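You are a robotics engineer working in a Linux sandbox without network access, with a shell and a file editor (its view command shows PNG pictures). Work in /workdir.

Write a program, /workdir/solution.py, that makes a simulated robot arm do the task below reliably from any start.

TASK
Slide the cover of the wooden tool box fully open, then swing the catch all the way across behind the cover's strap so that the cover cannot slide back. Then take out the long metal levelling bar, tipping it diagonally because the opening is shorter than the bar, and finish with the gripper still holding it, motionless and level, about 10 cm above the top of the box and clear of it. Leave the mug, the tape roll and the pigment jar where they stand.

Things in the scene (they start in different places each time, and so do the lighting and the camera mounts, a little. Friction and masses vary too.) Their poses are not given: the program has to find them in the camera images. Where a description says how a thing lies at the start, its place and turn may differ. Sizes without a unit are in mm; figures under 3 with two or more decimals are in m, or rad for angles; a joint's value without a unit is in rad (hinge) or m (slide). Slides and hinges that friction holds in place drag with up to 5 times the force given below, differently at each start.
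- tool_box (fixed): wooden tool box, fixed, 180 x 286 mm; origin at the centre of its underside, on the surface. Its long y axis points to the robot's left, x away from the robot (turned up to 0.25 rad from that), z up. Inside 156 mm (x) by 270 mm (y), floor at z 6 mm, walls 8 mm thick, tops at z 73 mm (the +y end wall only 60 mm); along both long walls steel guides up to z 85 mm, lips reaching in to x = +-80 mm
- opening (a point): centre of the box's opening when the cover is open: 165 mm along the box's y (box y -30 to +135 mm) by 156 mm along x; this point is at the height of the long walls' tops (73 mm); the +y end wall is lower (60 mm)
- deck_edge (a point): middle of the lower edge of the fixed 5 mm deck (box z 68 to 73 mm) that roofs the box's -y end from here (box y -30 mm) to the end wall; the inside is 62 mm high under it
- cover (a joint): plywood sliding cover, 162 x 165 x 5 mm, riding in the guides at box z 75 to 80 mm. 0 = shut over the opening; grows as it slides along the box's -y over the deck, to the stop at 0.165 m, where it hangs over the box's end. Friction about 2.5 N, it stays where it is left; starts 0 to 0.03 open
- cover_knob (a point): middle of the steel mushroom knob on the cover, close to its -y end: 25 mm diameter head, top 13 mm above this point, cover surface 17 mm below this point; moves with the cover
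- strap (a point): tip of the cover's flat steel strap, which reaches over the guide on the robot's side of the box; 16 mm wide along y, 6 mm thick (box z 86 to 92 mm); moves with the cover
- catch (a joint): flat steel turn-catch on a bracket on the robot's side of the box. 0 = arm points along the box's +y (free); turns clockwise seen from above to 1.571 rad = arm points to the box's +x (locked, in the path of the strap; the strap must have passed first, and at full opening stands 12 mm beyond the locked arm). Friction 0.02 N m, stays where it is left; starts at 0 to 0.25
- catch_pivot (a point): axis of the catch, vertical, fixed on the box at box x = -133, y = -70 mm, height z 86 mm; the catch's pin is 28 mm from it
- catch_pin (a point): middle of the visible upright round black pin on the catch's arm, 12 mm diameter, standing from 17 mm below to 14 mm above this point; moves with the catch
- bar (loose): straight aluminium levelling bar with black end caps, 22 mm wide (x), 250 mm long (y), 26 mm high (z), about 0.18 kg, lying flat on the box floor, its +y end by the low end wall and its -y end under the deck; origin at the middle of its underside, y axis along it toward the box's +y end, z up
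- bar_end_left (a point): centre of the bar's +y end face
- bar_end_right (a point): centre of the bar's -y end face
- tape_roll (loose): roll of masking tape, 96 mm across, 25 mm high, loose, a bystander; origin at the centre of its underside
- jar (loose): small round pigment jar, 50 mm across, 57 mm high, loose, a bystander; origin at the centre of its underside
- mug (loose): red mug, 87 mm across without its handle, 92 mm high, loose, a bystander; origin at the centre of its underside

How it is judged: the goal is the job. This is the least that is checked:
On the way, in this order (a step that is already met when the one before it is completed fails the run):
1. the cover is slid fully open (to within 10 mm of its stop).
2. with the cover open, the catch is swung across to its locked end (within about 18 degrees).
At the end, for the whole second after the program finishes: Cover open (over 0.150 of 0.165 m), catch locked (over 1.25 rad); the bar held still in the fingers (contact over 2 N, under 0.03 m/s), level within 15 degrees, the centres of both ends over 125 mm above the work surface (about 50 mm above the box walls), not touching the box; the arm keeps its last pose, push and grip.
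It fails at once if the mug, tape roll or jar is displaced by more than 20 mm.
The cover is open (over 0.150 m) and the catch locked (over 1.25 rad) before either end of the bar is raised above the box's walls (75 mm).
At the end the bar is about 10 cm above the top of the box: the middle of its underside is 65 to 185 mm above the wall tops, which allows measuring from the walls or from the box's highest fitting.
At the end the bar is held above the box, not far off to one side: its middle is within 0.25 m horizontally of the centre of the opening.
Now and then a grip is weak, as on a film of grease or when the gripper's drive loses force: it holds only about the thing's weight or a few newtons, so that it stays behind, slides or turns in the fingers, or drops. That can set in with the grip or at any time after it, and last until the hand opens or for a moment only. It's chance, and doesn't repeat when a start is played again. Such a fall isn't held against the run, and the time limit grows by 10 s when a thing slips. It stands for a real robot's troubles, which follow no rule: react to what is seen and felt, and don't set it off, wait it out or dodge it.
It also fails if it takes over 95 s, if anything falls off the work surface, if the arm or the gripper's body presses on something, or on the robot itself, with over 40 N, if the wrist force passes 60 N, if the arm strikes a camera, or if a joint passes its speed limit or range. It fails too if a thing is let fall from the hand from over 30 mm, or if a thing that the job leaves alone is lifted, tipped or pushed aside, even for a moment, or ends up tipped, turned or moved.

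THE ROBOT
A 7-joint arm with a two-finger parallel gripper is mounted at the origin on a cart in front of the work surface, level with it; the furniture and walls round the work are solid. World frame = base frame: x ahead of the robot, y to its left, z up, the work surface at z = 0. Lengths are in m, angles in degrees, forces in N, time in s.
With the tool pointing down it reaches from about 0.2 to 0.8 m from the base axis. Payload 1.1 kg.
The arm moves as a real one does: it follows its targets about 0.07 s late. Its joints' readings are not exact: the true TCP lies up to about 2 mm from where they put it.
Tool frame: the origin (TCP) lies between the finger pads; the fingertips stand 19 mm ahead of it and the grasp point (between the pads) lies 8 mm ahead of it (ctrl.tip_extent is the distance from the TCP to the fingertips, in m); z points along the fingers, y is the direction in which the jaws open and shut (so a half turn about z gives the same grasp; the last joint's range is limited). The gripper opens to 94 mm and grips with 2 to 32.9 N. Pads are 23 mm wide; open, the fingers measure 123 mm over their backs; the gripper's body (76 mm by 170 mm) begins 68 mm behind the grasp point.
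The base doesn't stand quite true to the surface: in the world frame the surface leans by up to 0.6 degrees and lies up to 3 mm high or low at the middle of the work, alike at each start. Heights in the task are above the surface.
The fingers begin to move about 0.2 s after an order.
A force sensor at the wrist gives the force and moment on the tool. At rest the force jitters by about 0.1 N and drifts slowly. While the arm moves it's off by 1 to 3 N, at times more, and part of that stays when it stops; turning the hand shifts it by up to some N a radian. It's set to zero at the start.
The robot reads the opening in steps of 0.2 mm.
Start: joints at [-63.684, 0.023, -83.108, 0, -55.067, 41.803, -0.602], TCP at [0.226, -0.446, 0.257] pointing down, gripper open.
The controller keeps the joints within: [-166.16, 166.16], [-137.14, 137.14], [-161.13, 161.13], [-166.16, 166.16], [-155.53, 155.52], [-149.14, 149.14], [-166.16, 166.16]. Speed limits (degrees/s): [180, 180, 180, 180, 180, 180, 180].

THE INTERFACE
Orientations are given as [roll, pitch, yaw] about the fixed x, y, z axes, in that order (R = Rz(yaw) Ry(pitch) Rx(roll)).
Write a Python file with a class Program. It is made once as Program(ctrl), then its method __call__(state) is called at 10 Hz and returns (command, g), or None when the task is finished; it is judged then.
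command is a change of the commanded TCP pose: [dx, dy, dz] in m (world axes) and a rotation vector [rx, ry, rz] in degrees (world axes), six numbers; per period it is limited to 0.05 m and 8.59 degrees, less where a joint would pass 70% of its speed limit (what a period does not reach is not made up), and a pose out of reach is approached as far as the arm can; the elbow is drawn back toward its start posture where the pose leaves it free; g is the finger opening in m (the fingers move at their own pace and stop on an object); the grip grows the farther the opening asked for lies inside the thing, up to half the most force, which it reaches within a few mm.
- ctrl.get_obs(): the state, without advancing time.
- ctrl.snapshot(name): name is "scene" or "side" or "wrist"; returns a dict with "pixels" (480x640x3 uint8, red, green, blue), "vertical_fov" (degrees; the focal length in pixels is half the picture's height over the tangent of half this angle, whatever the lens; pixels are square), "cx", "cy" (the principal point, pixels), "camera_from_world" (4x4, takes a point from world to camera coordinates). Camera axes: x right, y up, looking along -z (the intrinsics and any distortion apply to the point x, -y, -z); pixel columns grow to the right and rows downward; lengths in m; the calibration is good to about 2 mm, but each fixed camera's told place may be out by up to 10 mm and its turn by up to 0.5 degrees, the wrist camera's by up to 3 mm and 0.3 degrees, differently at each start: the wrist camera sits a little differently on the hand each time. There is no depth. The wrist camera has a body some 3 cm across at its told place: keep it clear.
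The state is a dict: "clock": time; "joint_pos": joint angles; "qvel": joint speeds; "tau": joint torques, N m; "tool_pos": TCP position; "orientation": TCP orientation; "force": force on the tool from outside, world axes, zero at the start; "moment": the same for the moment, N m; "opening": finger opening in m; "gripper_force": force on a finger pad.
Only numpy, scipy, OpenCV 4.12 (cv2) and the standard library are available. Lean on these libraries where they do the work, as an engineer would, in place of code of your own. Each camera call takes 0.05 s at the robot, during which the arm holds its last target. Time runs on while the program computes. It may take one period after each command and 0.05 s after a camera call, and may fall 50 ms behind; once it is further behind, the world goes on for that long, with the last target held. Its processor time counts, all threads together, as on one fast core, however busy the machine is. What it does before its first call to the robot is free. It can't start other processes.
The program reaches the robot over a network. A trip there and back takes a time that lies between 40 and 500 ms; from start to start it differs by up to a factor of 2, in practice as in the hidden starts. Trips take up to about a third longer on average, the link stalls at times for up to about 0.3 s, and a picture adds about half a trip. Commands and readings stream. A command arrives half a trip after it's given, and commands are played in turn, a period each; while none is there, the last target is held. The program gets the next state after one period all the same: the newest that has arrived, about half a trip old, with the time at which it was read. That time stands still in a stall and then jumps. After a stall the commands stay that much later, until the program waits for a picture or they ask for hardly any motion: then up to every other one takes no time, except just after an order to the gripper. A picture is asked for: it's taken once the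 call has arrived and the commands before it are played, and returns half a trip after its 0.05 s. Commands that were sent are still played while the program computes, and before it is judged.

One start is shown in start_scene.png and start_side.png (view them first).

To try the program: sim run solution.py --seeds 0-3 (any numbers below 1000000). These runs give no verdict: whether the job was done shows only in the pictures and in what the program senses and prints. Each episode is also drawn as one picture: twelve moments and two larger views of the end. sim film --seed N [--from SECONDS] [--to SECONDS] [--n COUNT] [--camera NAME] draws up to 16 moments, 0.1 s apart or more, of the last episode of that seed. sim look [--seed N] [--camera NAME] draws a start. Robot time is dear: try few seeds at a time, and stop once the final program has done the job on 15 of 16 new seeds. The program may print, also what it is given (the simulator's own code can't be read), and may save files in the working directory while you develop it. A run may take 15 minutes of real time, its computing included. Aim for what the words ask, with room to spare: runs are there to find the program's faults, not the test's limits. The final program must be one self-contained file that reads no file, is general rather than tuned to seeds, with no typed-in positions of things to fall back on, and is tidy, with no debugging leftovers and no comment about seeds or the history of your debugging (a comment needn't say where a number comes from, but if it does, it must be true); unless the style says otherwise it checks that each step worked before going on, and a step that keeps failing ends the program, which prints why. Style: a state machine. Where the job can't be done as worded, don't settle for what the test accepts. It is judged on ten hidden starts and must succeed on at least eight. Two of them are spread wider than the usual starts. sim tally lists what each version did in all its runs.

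View /workdir/start_scene.png

View /workdir/start_side.png

```bash
cd /workdir; ls -la; sim --help; sim run --help; sim look --help; sim film --help; nproc; python3 -V
```

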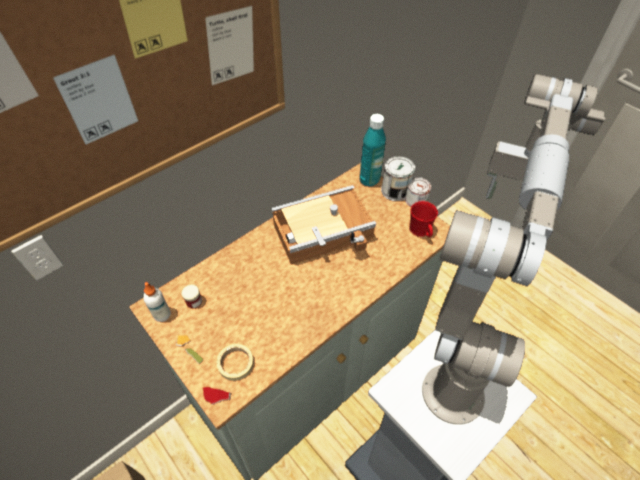

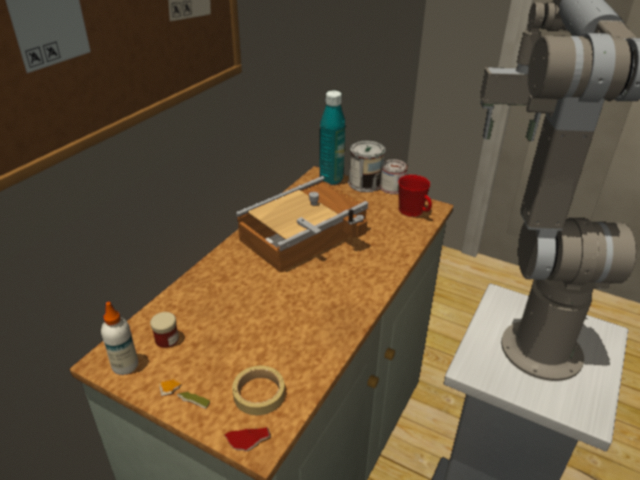

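```text
total 864
drwxr-xr-x  3 agent agent   4096 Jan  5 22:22 .
drwxr-xr-x 23 root  root    4096 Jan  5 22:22 ..
drwxr-xr-x  2 agent agent   4096 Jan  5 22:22 pics
-rw-r--r--  1 agent agent 484794 Jan  1  1970 start_scene.png
-rw-r--r--  1 agent agent 384546 Jan  1  1970 start_side.png
usage: sim [-h] {run,look,film,tally} ...

positional arguments:
  {run,look,film,tally}

options:
  -h, --help            show this help message and exit
usage: sim run [-h] [--seeds SEEDS] [--film] program

positional arguments:
  program

options:
  -h, --help     show this help message and exit
  --seeds SEEDS
  --film
usage: sim look [-h] [--seed SEED] [--camera CAMERA]

options:
  -h, --help       show this help message and exit
  --seed SEED
  --camera CAMERA
usage: sim film [-h] [--seed SEED] [--from START] [--to STOP] [--n N]
                [--camera CAMERA]

options:
  -h, --help       show this help message and exit
  --seed SEED
  --from START
  --to STOP
  --n N
  --camera CAMERA
4
Python 3.13.15
```

```bash
cd /workdir; for s in 0 1 2 3 4 5; do sim look --seed $s; done; sim look --seed 0 --camera wrist; ls pics; sim tally
```

```text
picture: /workdir/pics/look_1.png
picture: /workdir/pics/look_2.png
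picture: /workdir/pics/look_3.png
picture: /workdir/pics/look_4.png
picture: /workdir/pics/look_5.png
picture: /workdir/pics/look_6.png
picture: /workdir/pics/look_7.png
look_1.png
look_2.png
look_3.png
look_4.png
look_5.png
look_6.png
look_7.png
no runs yet
```

```bash
cd /workdir; python3 -c "
import cv2,numpy as np
im=[cv2.imread(f'pics/look_{i}.png') for i in range(1,8)]
print([i.shape for i in im])
cv2.imwrite('m.png',np.vstack([np.hstack(im[:3]),np.hstack(im[3:6])]))"
```

View /workdir/m.png

View /workdir/pics/look_7.png

```text
[(480, 640, 3), (480, 640, 3), (480, 640, 3), (480, 640, 3), (480, 640, 3), (480, 640, 3), (480, 640, 3)]
```

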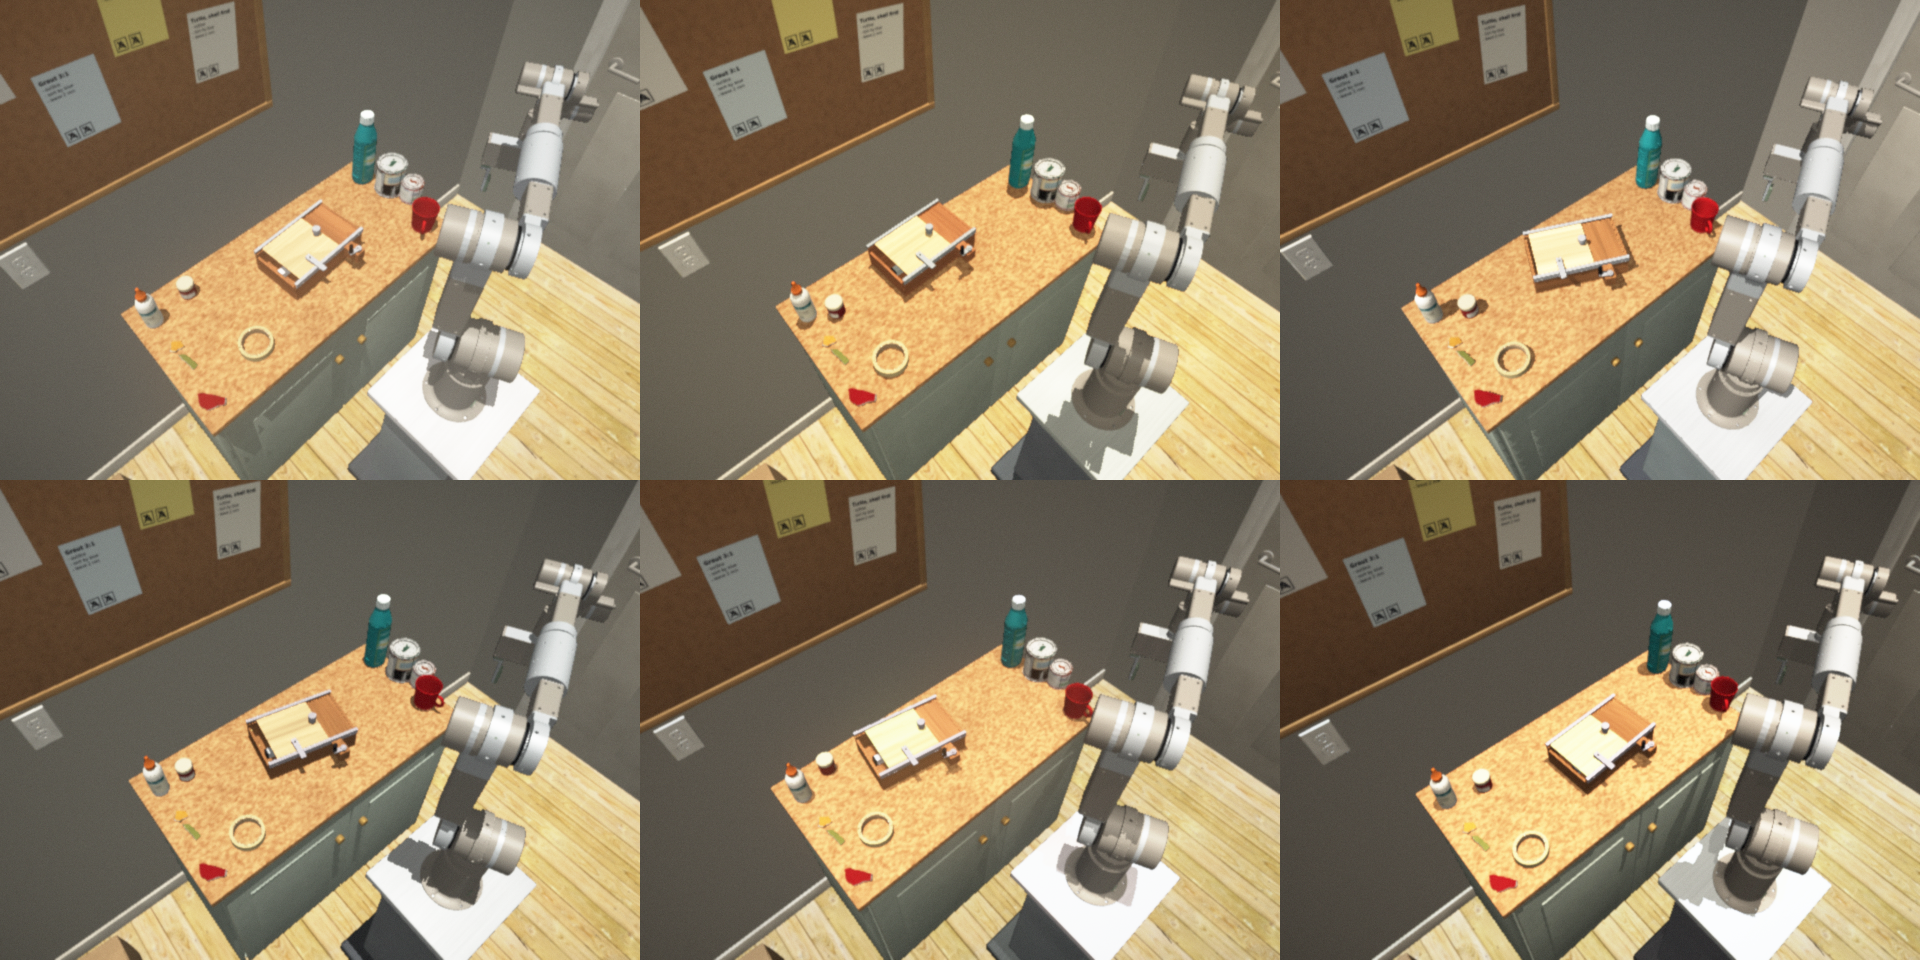

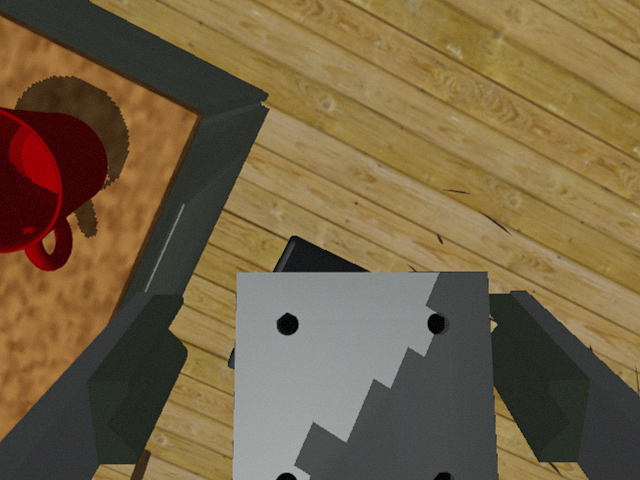

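```bash
cd /workdir; mkdir -p d; cat > p0.py <<'E'
import numpy as np, pickle, time
class Program:
    def __init__(s,c): s.c=c; print([a for a in dir(c) if not a.startswith('_')], c.tip_extent)
    def __call__(s,st):
        np.set_printoptions(precision=4,suppress=True)
        print(st)
        o={}
        for n in ['scene','side','wrist']:
            o[n]=s.c.snapshot(n); print(n,{k:v for k,v in o[n].items() if k!='pixels'}, s.c.get_obs()['clock'])
        pickle.dump((st,o),open('/workdir/d/p0.pkl','wb'))
        return None
E
sim run p0.py --seeds 0; ls d
```

```text
seed 0: ran (2.5 s)
  peaks (forces smoothed over 0.04 s; joint_speed as a share of its limit): {'wrist_N': 0.02, 'joint_speed': 0.0}
  printed:
    ['PlanningError', 'get_obs', 'snapshot', 'tip_extent'] 0.019
    {'clock': 0.0, 'joint_pos': array([-63.6852,   0.0556, -83.1653,   0.0051, -55.0797,  41.8015,
            -0.6003]), 'qvel': array([-0.1296, -0.0543, -0.0587, -0.0092,  0.0349,  0.2271,  0.014 ]), 'tau': array([  0.0762, -20.2503,  15.8064,  -0.4122,   1.3628,  -0.0123,
             0.0079]), 'tool_pos': array([ 0.2262, -0.4455,  0.2567]), 'orientation': array([179.9938,  -0.102 , 116.9157]), 'force': array([0., 0., 0.]), 'moment': array([-0.0025, -0.0016, -0.0038]), 'gripper_force': 0.0, 'opening': 0.09405}
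    scene {'vertical_fov': 54.23741522397987, 'cx': 316.603812337838, 'cy': 241.24252037954184, 'camera_from_world': array([[-0.6842, -0.7292, -0.0142,  0.3408],
           [ 0.5652, -0.5424,  0.6215, -0.374 ],
           [-0.4609,  0.4172,  0.7833, -1.1976],
           [ 0.    ,  0.    ,  0.    ,  1.    ]])} 0.2667
    side {'vertical_fov': 46.615107924806416, 'cx': 317.80576944564433, 'cy': 232.003955921623, 'camera_from_world': array([[-0.8697, -0.4935, -0.0055,  0.4629],
           [ 0.266 , -0.478 ,  0.8371, -0.2323],
           [-0.4157,  0.7266,  0.547 , -1.1271],
           [ 0.    ,  0.    ,  0.    ,  1.    ]])} 0.6583
    wrist {'vertical_fov': 49.657767488096916, 'cx': 318.1389279468964, 'cy': 226.98751488336592, 'camera_from_world': array([[-0.8913, -0.4534, -0.0022,  0.0047],
           [ 0.4371, -0.8581, -0.2694, -0.4463],
           [ 0.1203, -0.2411,  0.963 , -0.5305],
           [ 0.    ,  0.    ,  0.    ,  1.    ]])} 1.0833
1 run
p0.pkl
```

```bash
cd /workdir; cat > a0.py <<'E'
import pickle,numpy as np,cv2
from scipy.spatial.transform import Rotation as R
np.set_printoptions(precision=4,suppress=True)
st,o=pickle.load(open('d/p0.pkl','rb'))
T=np.eye(4);T[:3,:3]=R.from_euler('xyz',st['orientation'],degrees=True).as_matrix();T[:3,3]=st['tool_pos']
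for n in o: print(n,np.linalg.inv(o[n]['camera_from_world'])[:3,3])
print(np.linalg.inv(T)@np.linalg.inv(o['wrist']['camera_from_world']))
def bp(s,u,v,z):
    f=240/np.tan(np.radians(s['vertical_fov']/2));W=np.linalg.inv(s['camera_from_world'])
    d=W[:3,:3]@[(u-s['cx'])/f,-(v-s['cy'])/f,-1];return W[:3,3]+d*(z-W[2,3])/d[2]
s=o['scene']
for p in [(122,314,0),(221,432,0),(316,229,.11),(365,180,0),(393,190,0),(413,200,0),(424,228,0),(352,162,0)]: print(p,bp(s,*p))
for z in [.15,.2,.25]:print(bp(s,367,113,z))
cv2.imwrite('m.png',np.hstack([o[n]['pixels'][...,::-1] for n in o]))
E
python3 a0.py
```

View /workdir/m.png

```text
scene [-0.1074  0.5453  1.1753]
side [-0.0042  0.9363  0.8135]
wrist [ 0.2631 -0.5087  0.3906]
[[-0.0008 -0.9635 -0.2677 -0.0729]
 [-1.      0.0013 -0.0018  0.0043]
 [ 0.0021  0.2677 -0.9635 -0.1341]
 [ 0.      0.      0.      1.    ]]
(122, 314, 0) [0.7766 0.5047 0.    ]
(221, 432, 0) [0.3139 0.4911 0.    ]
(316, 229, 0.11) [ 0.5545 -0.0526  0.11  ]
(365, 180, 0) [ 0.668 -0.396  0.   ]
(393, 190, 0) [ 0.566  -0.4299  0.    ]
(413, 200, 0) [ 0.487  -0.4428  0.    ]
(424, 228, 0) [ 0.3818 -0.3713  0.    ]
(352, 162, 0) [ 0.7661 -0.4307  0.    ]
[ 0.7967 -0.529   0.15  ]
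[ 0.7526 -0.4766  0.2   ]
[ 0.7085 -0.4243  0.25  ]
```

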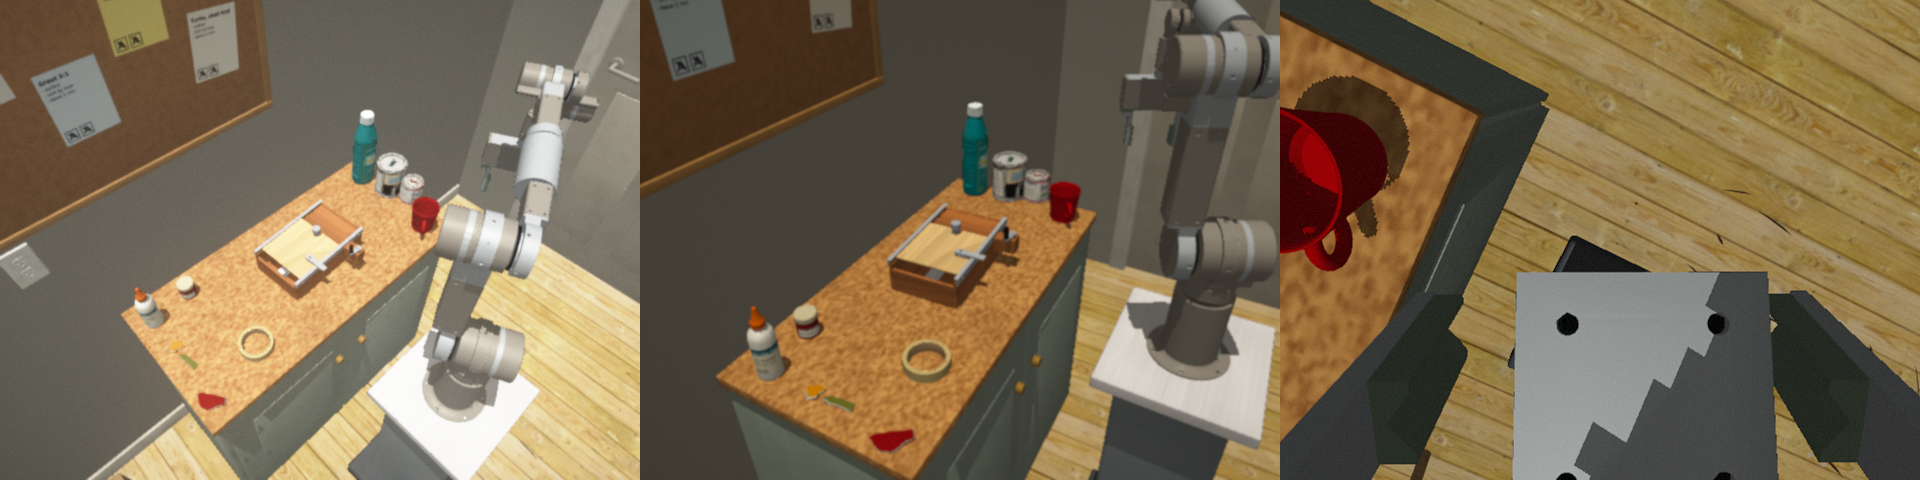

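```bash
cd /workdir; cat > p1.py <<'E'
import numpy as np, pickle, time, cv2
from scipy.spatial.transform import Rotation as R
def down(yaw): return R.from_euler('xyz',[180,0,yaw],degrees=True)
class Program:
    def __init__(s,c):
        s.c=c; s.gen=s.run(); s.g=.094; s.out=[]
    def __call__(s,st):
        s.st=st
        return next(s.gen,None)
    def move(s,p,r,T):
        p0,r0=s.p.copy(),s.r; rv=(r*r0.inv()).as_rotvec(); n=int(T*10)
        for i in range(1,n+1):
            u=.5-.5*np.cos(np.pi*i/n); q=p0+(np.array(p)-p0)*u; rr=R.from_rotvec(rv*u)*r0
            c=np.r_[q-s.p,(rr*s.r.inv()).as_rotvec(degrees=True)]; s.p,s.r=q,rr
            yield c,s.g
        for i in range(6): yield np.zeros(6),s.g
        print(p,s.st['clock'],s.st['tool_pos'],s.st['orientation'],s.st['joint_pos'],s.st['force'],s.st['opening'])
        s.out.append((s.st,{n:s.c.snapshot(n) for n in ['wrist','side','scene']}))
    def run(s):
        np.set_printoptions(precision=4,suppress=True,linewidth=200)
        s.p=s.st['tool_pos'].copy(); s.r=R.from_euler('xyz',s.st['orientation'],degrees=True)
        yield from s.move([.50,-.04,.38],down(180),2.5)
        yield from s.move([.42,-.06,.22],down(180),1.5)
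        s.g=0
        yield from s.move([.50,-.04,.22],down(180),1.5)
        yield from s.move([.55,-.04,.26],down(270),2)
        s.g=0.05
        yield from s.move([.40,.25,.25],down(270),2.5)
        yield from s.move([.40,.25,.25],down(210),2)
        s.g=0
        yield from s.move([.40,.25,.25],down(210),1)
        pickle.dump(s.out,open('/workdir/d/p1.pkl','wb'))
E
sim run p1.py --seeds 0; python3 -c "
import pickle,cv2,numpy as np
o=pickle.load(open('d/p1.pkl','rb'))
w=[x[1]['wrist']['pixels'][...,::-1] for x in o]
cv2.imwrite('m.png',cv2.resize(np.vstack([np.hstack(w[:2]),np.hstack(w[2:4])]),None,fx=1.5,fy=1.5))
w=[x[1]['side']['pixels'][...,::-1] for x in o]
cv2.imwrite('m2.png',cv2.resize(np.vstack([np.hstack(w[3:5]),np.hstack(w[5:7])]),None,fx=1.5,fy=1.5))
"
```

View /workdir/m.png

View /workdir/m2.png

```text
seed 0: ran (27.29 s)
  peaks (forces smoothed over 0.04 s; joint_speed as a share of its limit): {'wrist_N': 0.65, 'joint_speed': 0.4}
  printed:
    [0.5, -0.04, 0.38] 2.9917 [ 0.4999 -0.0399  0.3808] [-179.9973    0.0823 -179.9508] [ -5.1713   1.698  -66.8415   0.0051 -57.2454  54.133   -5.2186] [-1.3616 -0.4977 -0.3751] 0.09405
    [0.42, -0.06, 0.22] 6.3417 [ 0.4205 -0.0604  0.2209] [-179.9853    0.1314 -179.9919] [ -8.8895 -11.8959 -97.8986   0.0058 -58.598   35.2672  -8.8972] [-1.2211 -0.1176 -0.3927] 0.09405
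    [0.5, -0.04, 0.22] 9.7 [ 0.5002 -0.0403  0.2208] [-179.9964    0.0975 -179.99  ] [ -5.2083   0.6713 -86.8903   0.0053 -53.6824  38.6586  -5.218 ] [-1.3363 -0.4302 -0.1316] 0.000396
    [0.55, -0.04, 0.26] 13.5333 [ 0.5501 -0.0411  0.2609] [-179.9917    0.0041  -90.0273] [ -4.8221   8.2629 -74.6096   0.0048 -51.9748  45.1447 -94.7942] [-1.5491 -2.0391 -0.2914] 0.000396
    [0.4, 0.25, 0.25] 17.875 [0.3987 0.2496 0.2498] [179.8226   0.0701 -89.9599] [ 31.29    -4.5734 -88.2034   0.1529 -56.6991  39.7862 -58.733 ] [-1.2619 -1.7864 -0.6096] 0.050094
    [0.4, 0.25, 0.25] 21.7167 [0.4006 0.2497 0.2508] [ 179.9926    0.1247 -150.0385] [ 31.2903  -4.5328 -88.0655   0.0045 -56.5886  39.7539   1.3293] [-1.4614 -0.5162  0.0096] 0.050094
    [0.4, 0.25, 0.25] 24.65 [0.401  0.2494 0.2508] [-179.9433    0.1591 -150.0461] [ 31.2905  -4.5315 -88.0648  -0.0608 -56.5881  39.7208   1.33  ] [-1.7617 -0.537  -0.0206] 0.000396
seed 0 drawn, picture: /workdir/pics/film_2_0.png
1 run
```

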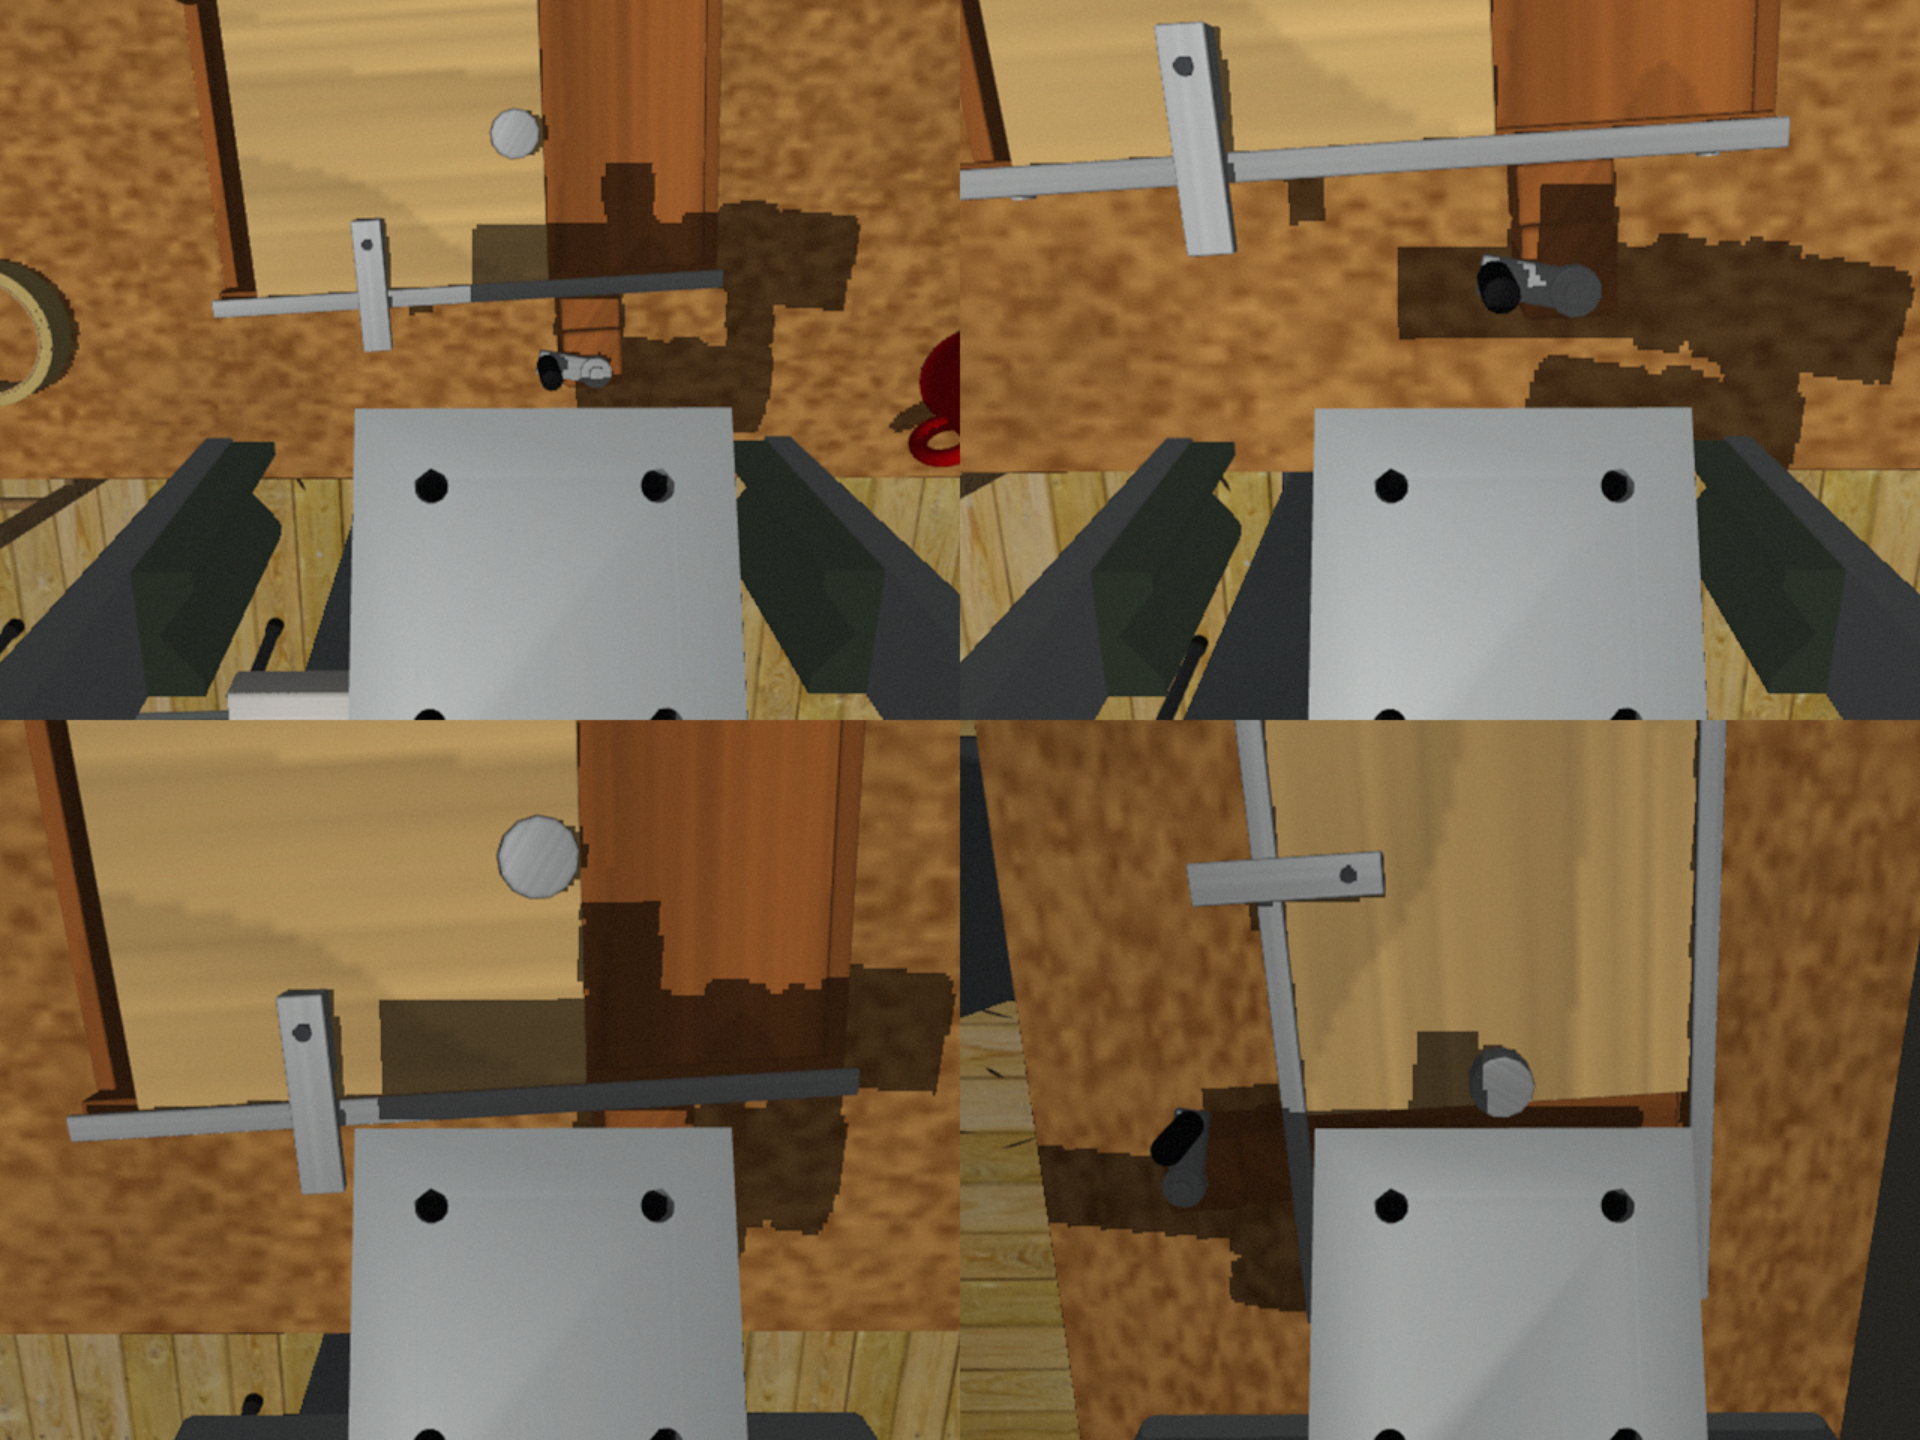

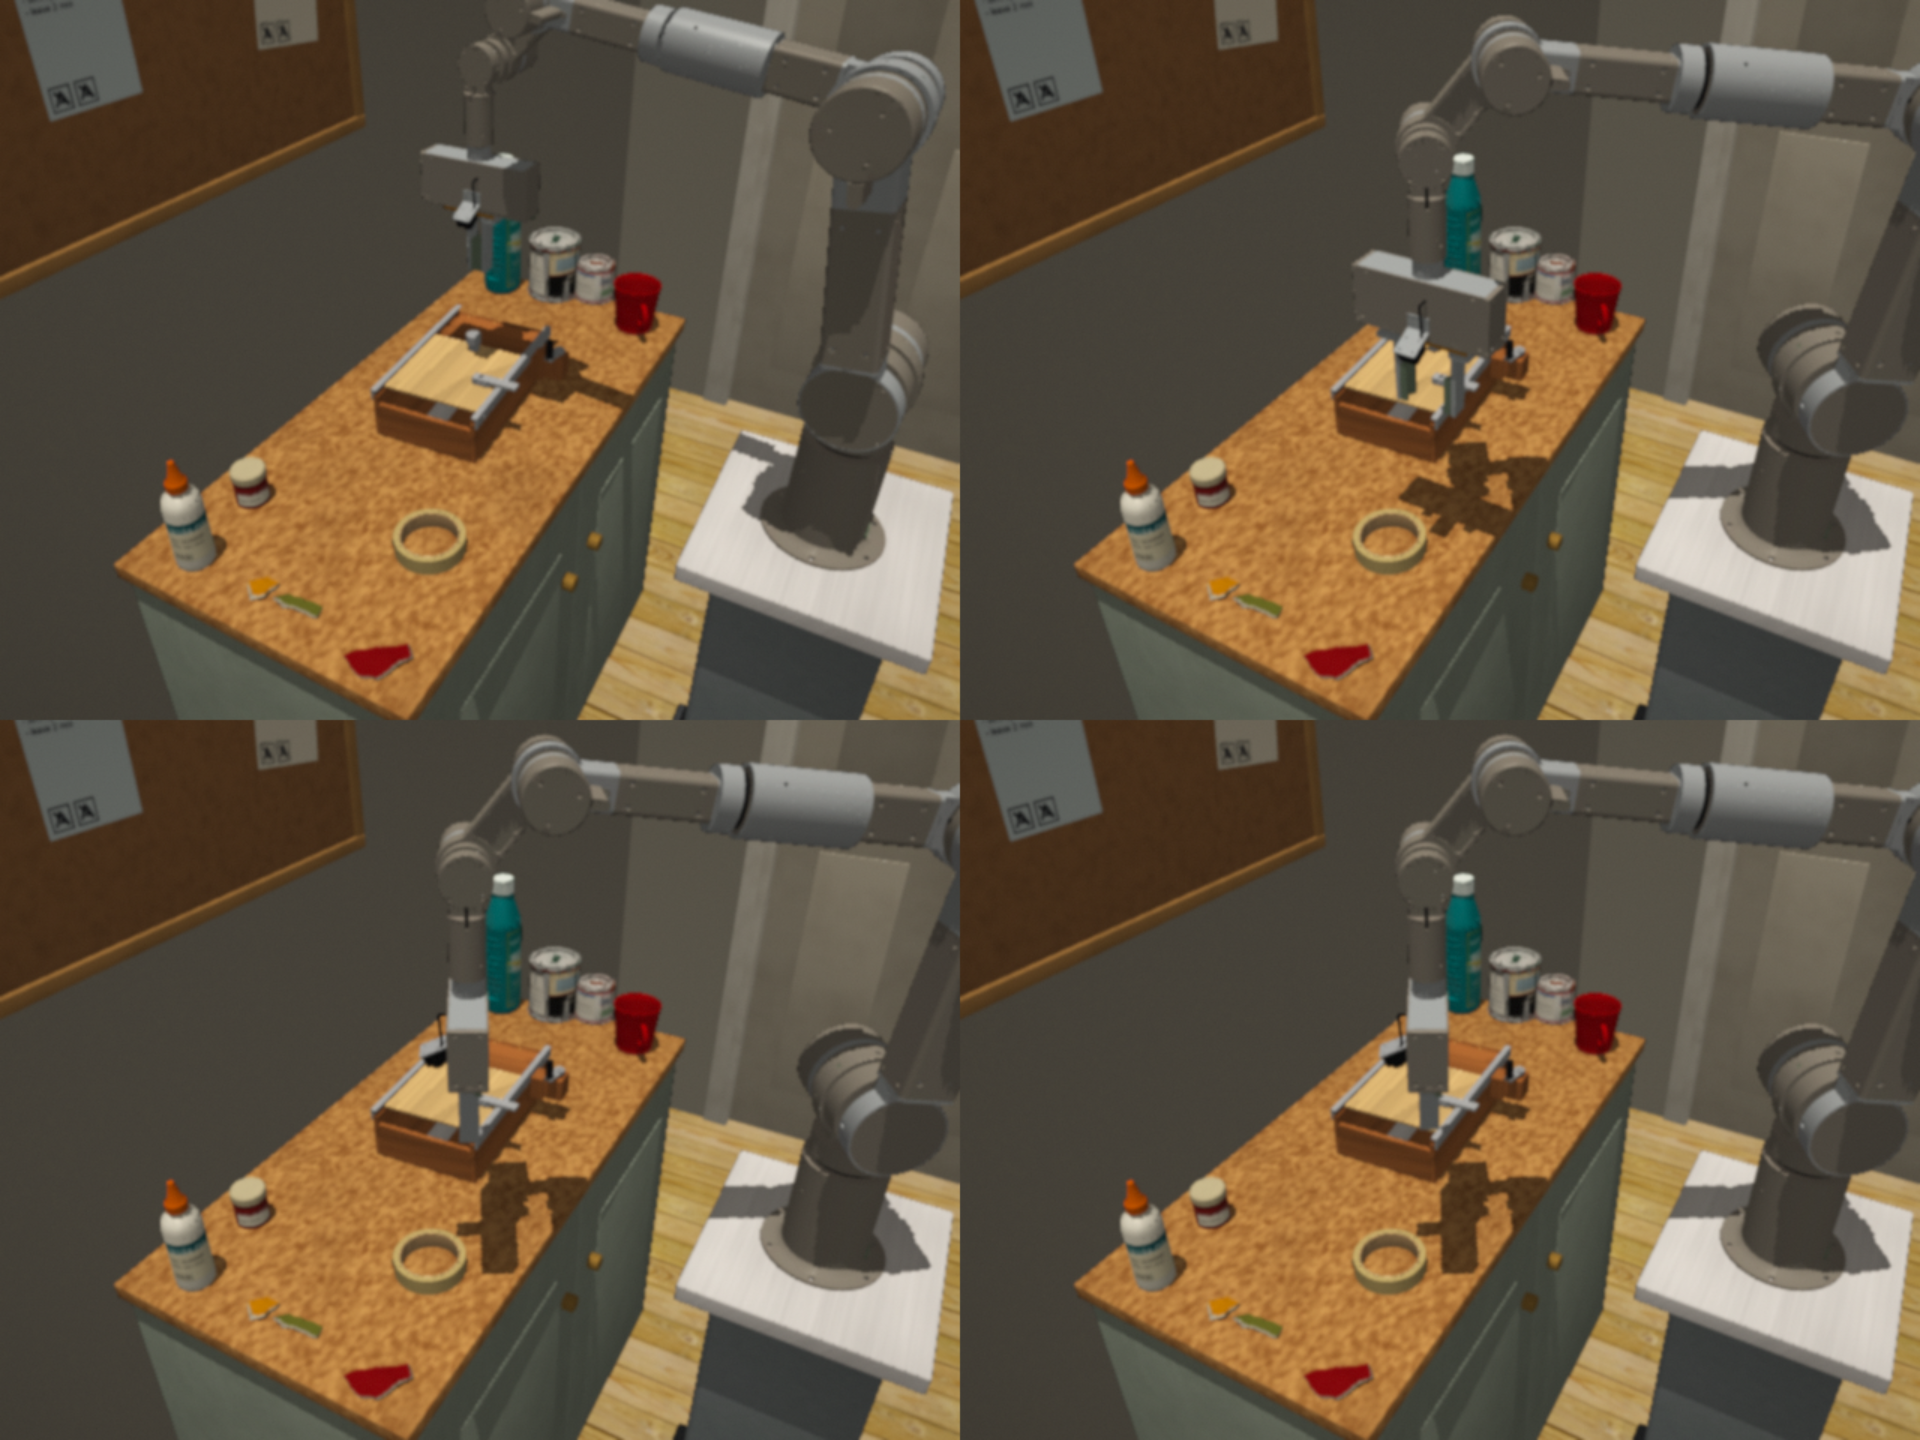

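```bash
cd /workdir; cat > v.py <<'E'
import pickle,numpy as np,cv2
np.set_printoptions(precision=4,suppress=True,linewidth=200)
def proj(s,P):
    f=240/np.tan(np.radians(s['vertical_fov']/2));T=s['camera_from_world'];c=P@T[:3,:3].T+T[:3,3]
    return np.stack([s['cx']+f*c[...,0]/-c[...,2],s['cy']+f*c[...,1]/c[...,2]],-1)
def bp(s,u,v,z):
    f=240/np.tan(np.radians(s['vertical_fov']/2));W=np.linalg.inv(s['camera_from_world'])
    d=W[:3,:3]@[(u-s['cx'])/f,-(v-s['cy'])/f,-1];return W[:3,3]+d*(z-W[2,3])/d[2]
def grey(px):
    p=cv2.GaussianBlur(px.astype(np.float32),(0,0),.7);return np.clip((p[...,2]+2)/(p[...,0]+2),0,1.2)/1.2
E
cat > a1.py <<'E'
from v import *
o=pickle.load(open('d/p1.pkl','rb'))
W=[x[1]['wrist'] for x in o]
for i,pts in enumerate([[(214,310,.085),(722,278,.085),(515,133,.11),(378,350,.092),(368,220,.092),(597,373,.094),(551,379,.123)],[(1789-960,131,.085),(1212-960,254,.092),(1180-960,24,.092),(1577-960,292,.094),(1501-960,294,.123)],[(69,1130-720,.085),(858,1081-720,.085),(538,857-720,.11),(323,1192-720,.092),(302,995-720,.092)],[(1501-960,1083-720,.11),(1190-960,885-720,.092),(1383-960,873-720,.092),(1184-960,1186-720,.094),(1168-960,1148-720,.123),(1262-960,800-720,.085),(1714-960,800-720,.085)]]):
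    for u,v,z in pts: print(i,(u,v),bp(W[i],(u+.5)/1.5-.5,(v+.5)/1.5-.5,z))
st,c=pickle.load(open('d/p0.pkl','rb'))
g=[grey(s['pixels'])*255 for s in W[:4]+[c['scene'],c['side']]]
cv2.imwrite('m.png',np.vstack([np.hstack(g[:3]),np.hstack(g[3:])]))
E
python3 a1.py
```

View /workdir/m.png

```text
0 (214, 310) [0.4718 0.1146 0.085 ]
0 (722, 278) [ 0.4908 -0.172   0.085 ]
0 (515, 133) [ 0.5694 -0.0537  0.11  ]
0 (378, 350) [0.4504 0.0213 0.092 ]
0 (368, 220) [0.5236 0.0244 0.092 ]
0 (597, 373) [ 0.4377 -0.1029  0.094 ]
0 (551, 379) [ 0.4436 -0.074   0.123 ]
1 (829, 131) [ 0.4916 -0.1735  0.085 ]
1 (252, 254) [0.451  0.0211 0.092 ]
1 (220, 24) [0.5241 0.0257 0.092 ]
1 (617, 292) [ 0.4384 -0.1035  0.094 ]
1 (541, 294) [ 0.4438 -0.0751  0.123 ]
2 (69, 410) [0.4715 0.1154 0.085 ]
2 (858, 361) [ 0.4909 -0.1734  0.085 ]
2 (538, 137) [ 0.5696 -0.0539  0.11  ]
2 (323, 472) [0.4501 0.0213 0.092 ]
2 (302, 275) [0.5235 0.0246 0.092 ]
3 (541, 363) [ 0.5698 -0.0553  0.11  ]
3 (230, 165) [0.4511 0.0178 0.092 ]
3 (423, 153) [0.5247 0.0223 0.092 ]
3 (224, 466) [ 0.4389 -0.1057  0.094 ]
3 (208, 428) [ 0.4445 -0.077   0.123 ]
3 (302, 80) [0.4789 0.0489 0.085 ]
3 (754, 80) [0.6499 0.049  0.085 ]
[ WARN:0@0.083] global loadsave.cpp:1063 imwrite_ Unsupported depth image for selected encoder is fallbacked to CV_8U.
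```

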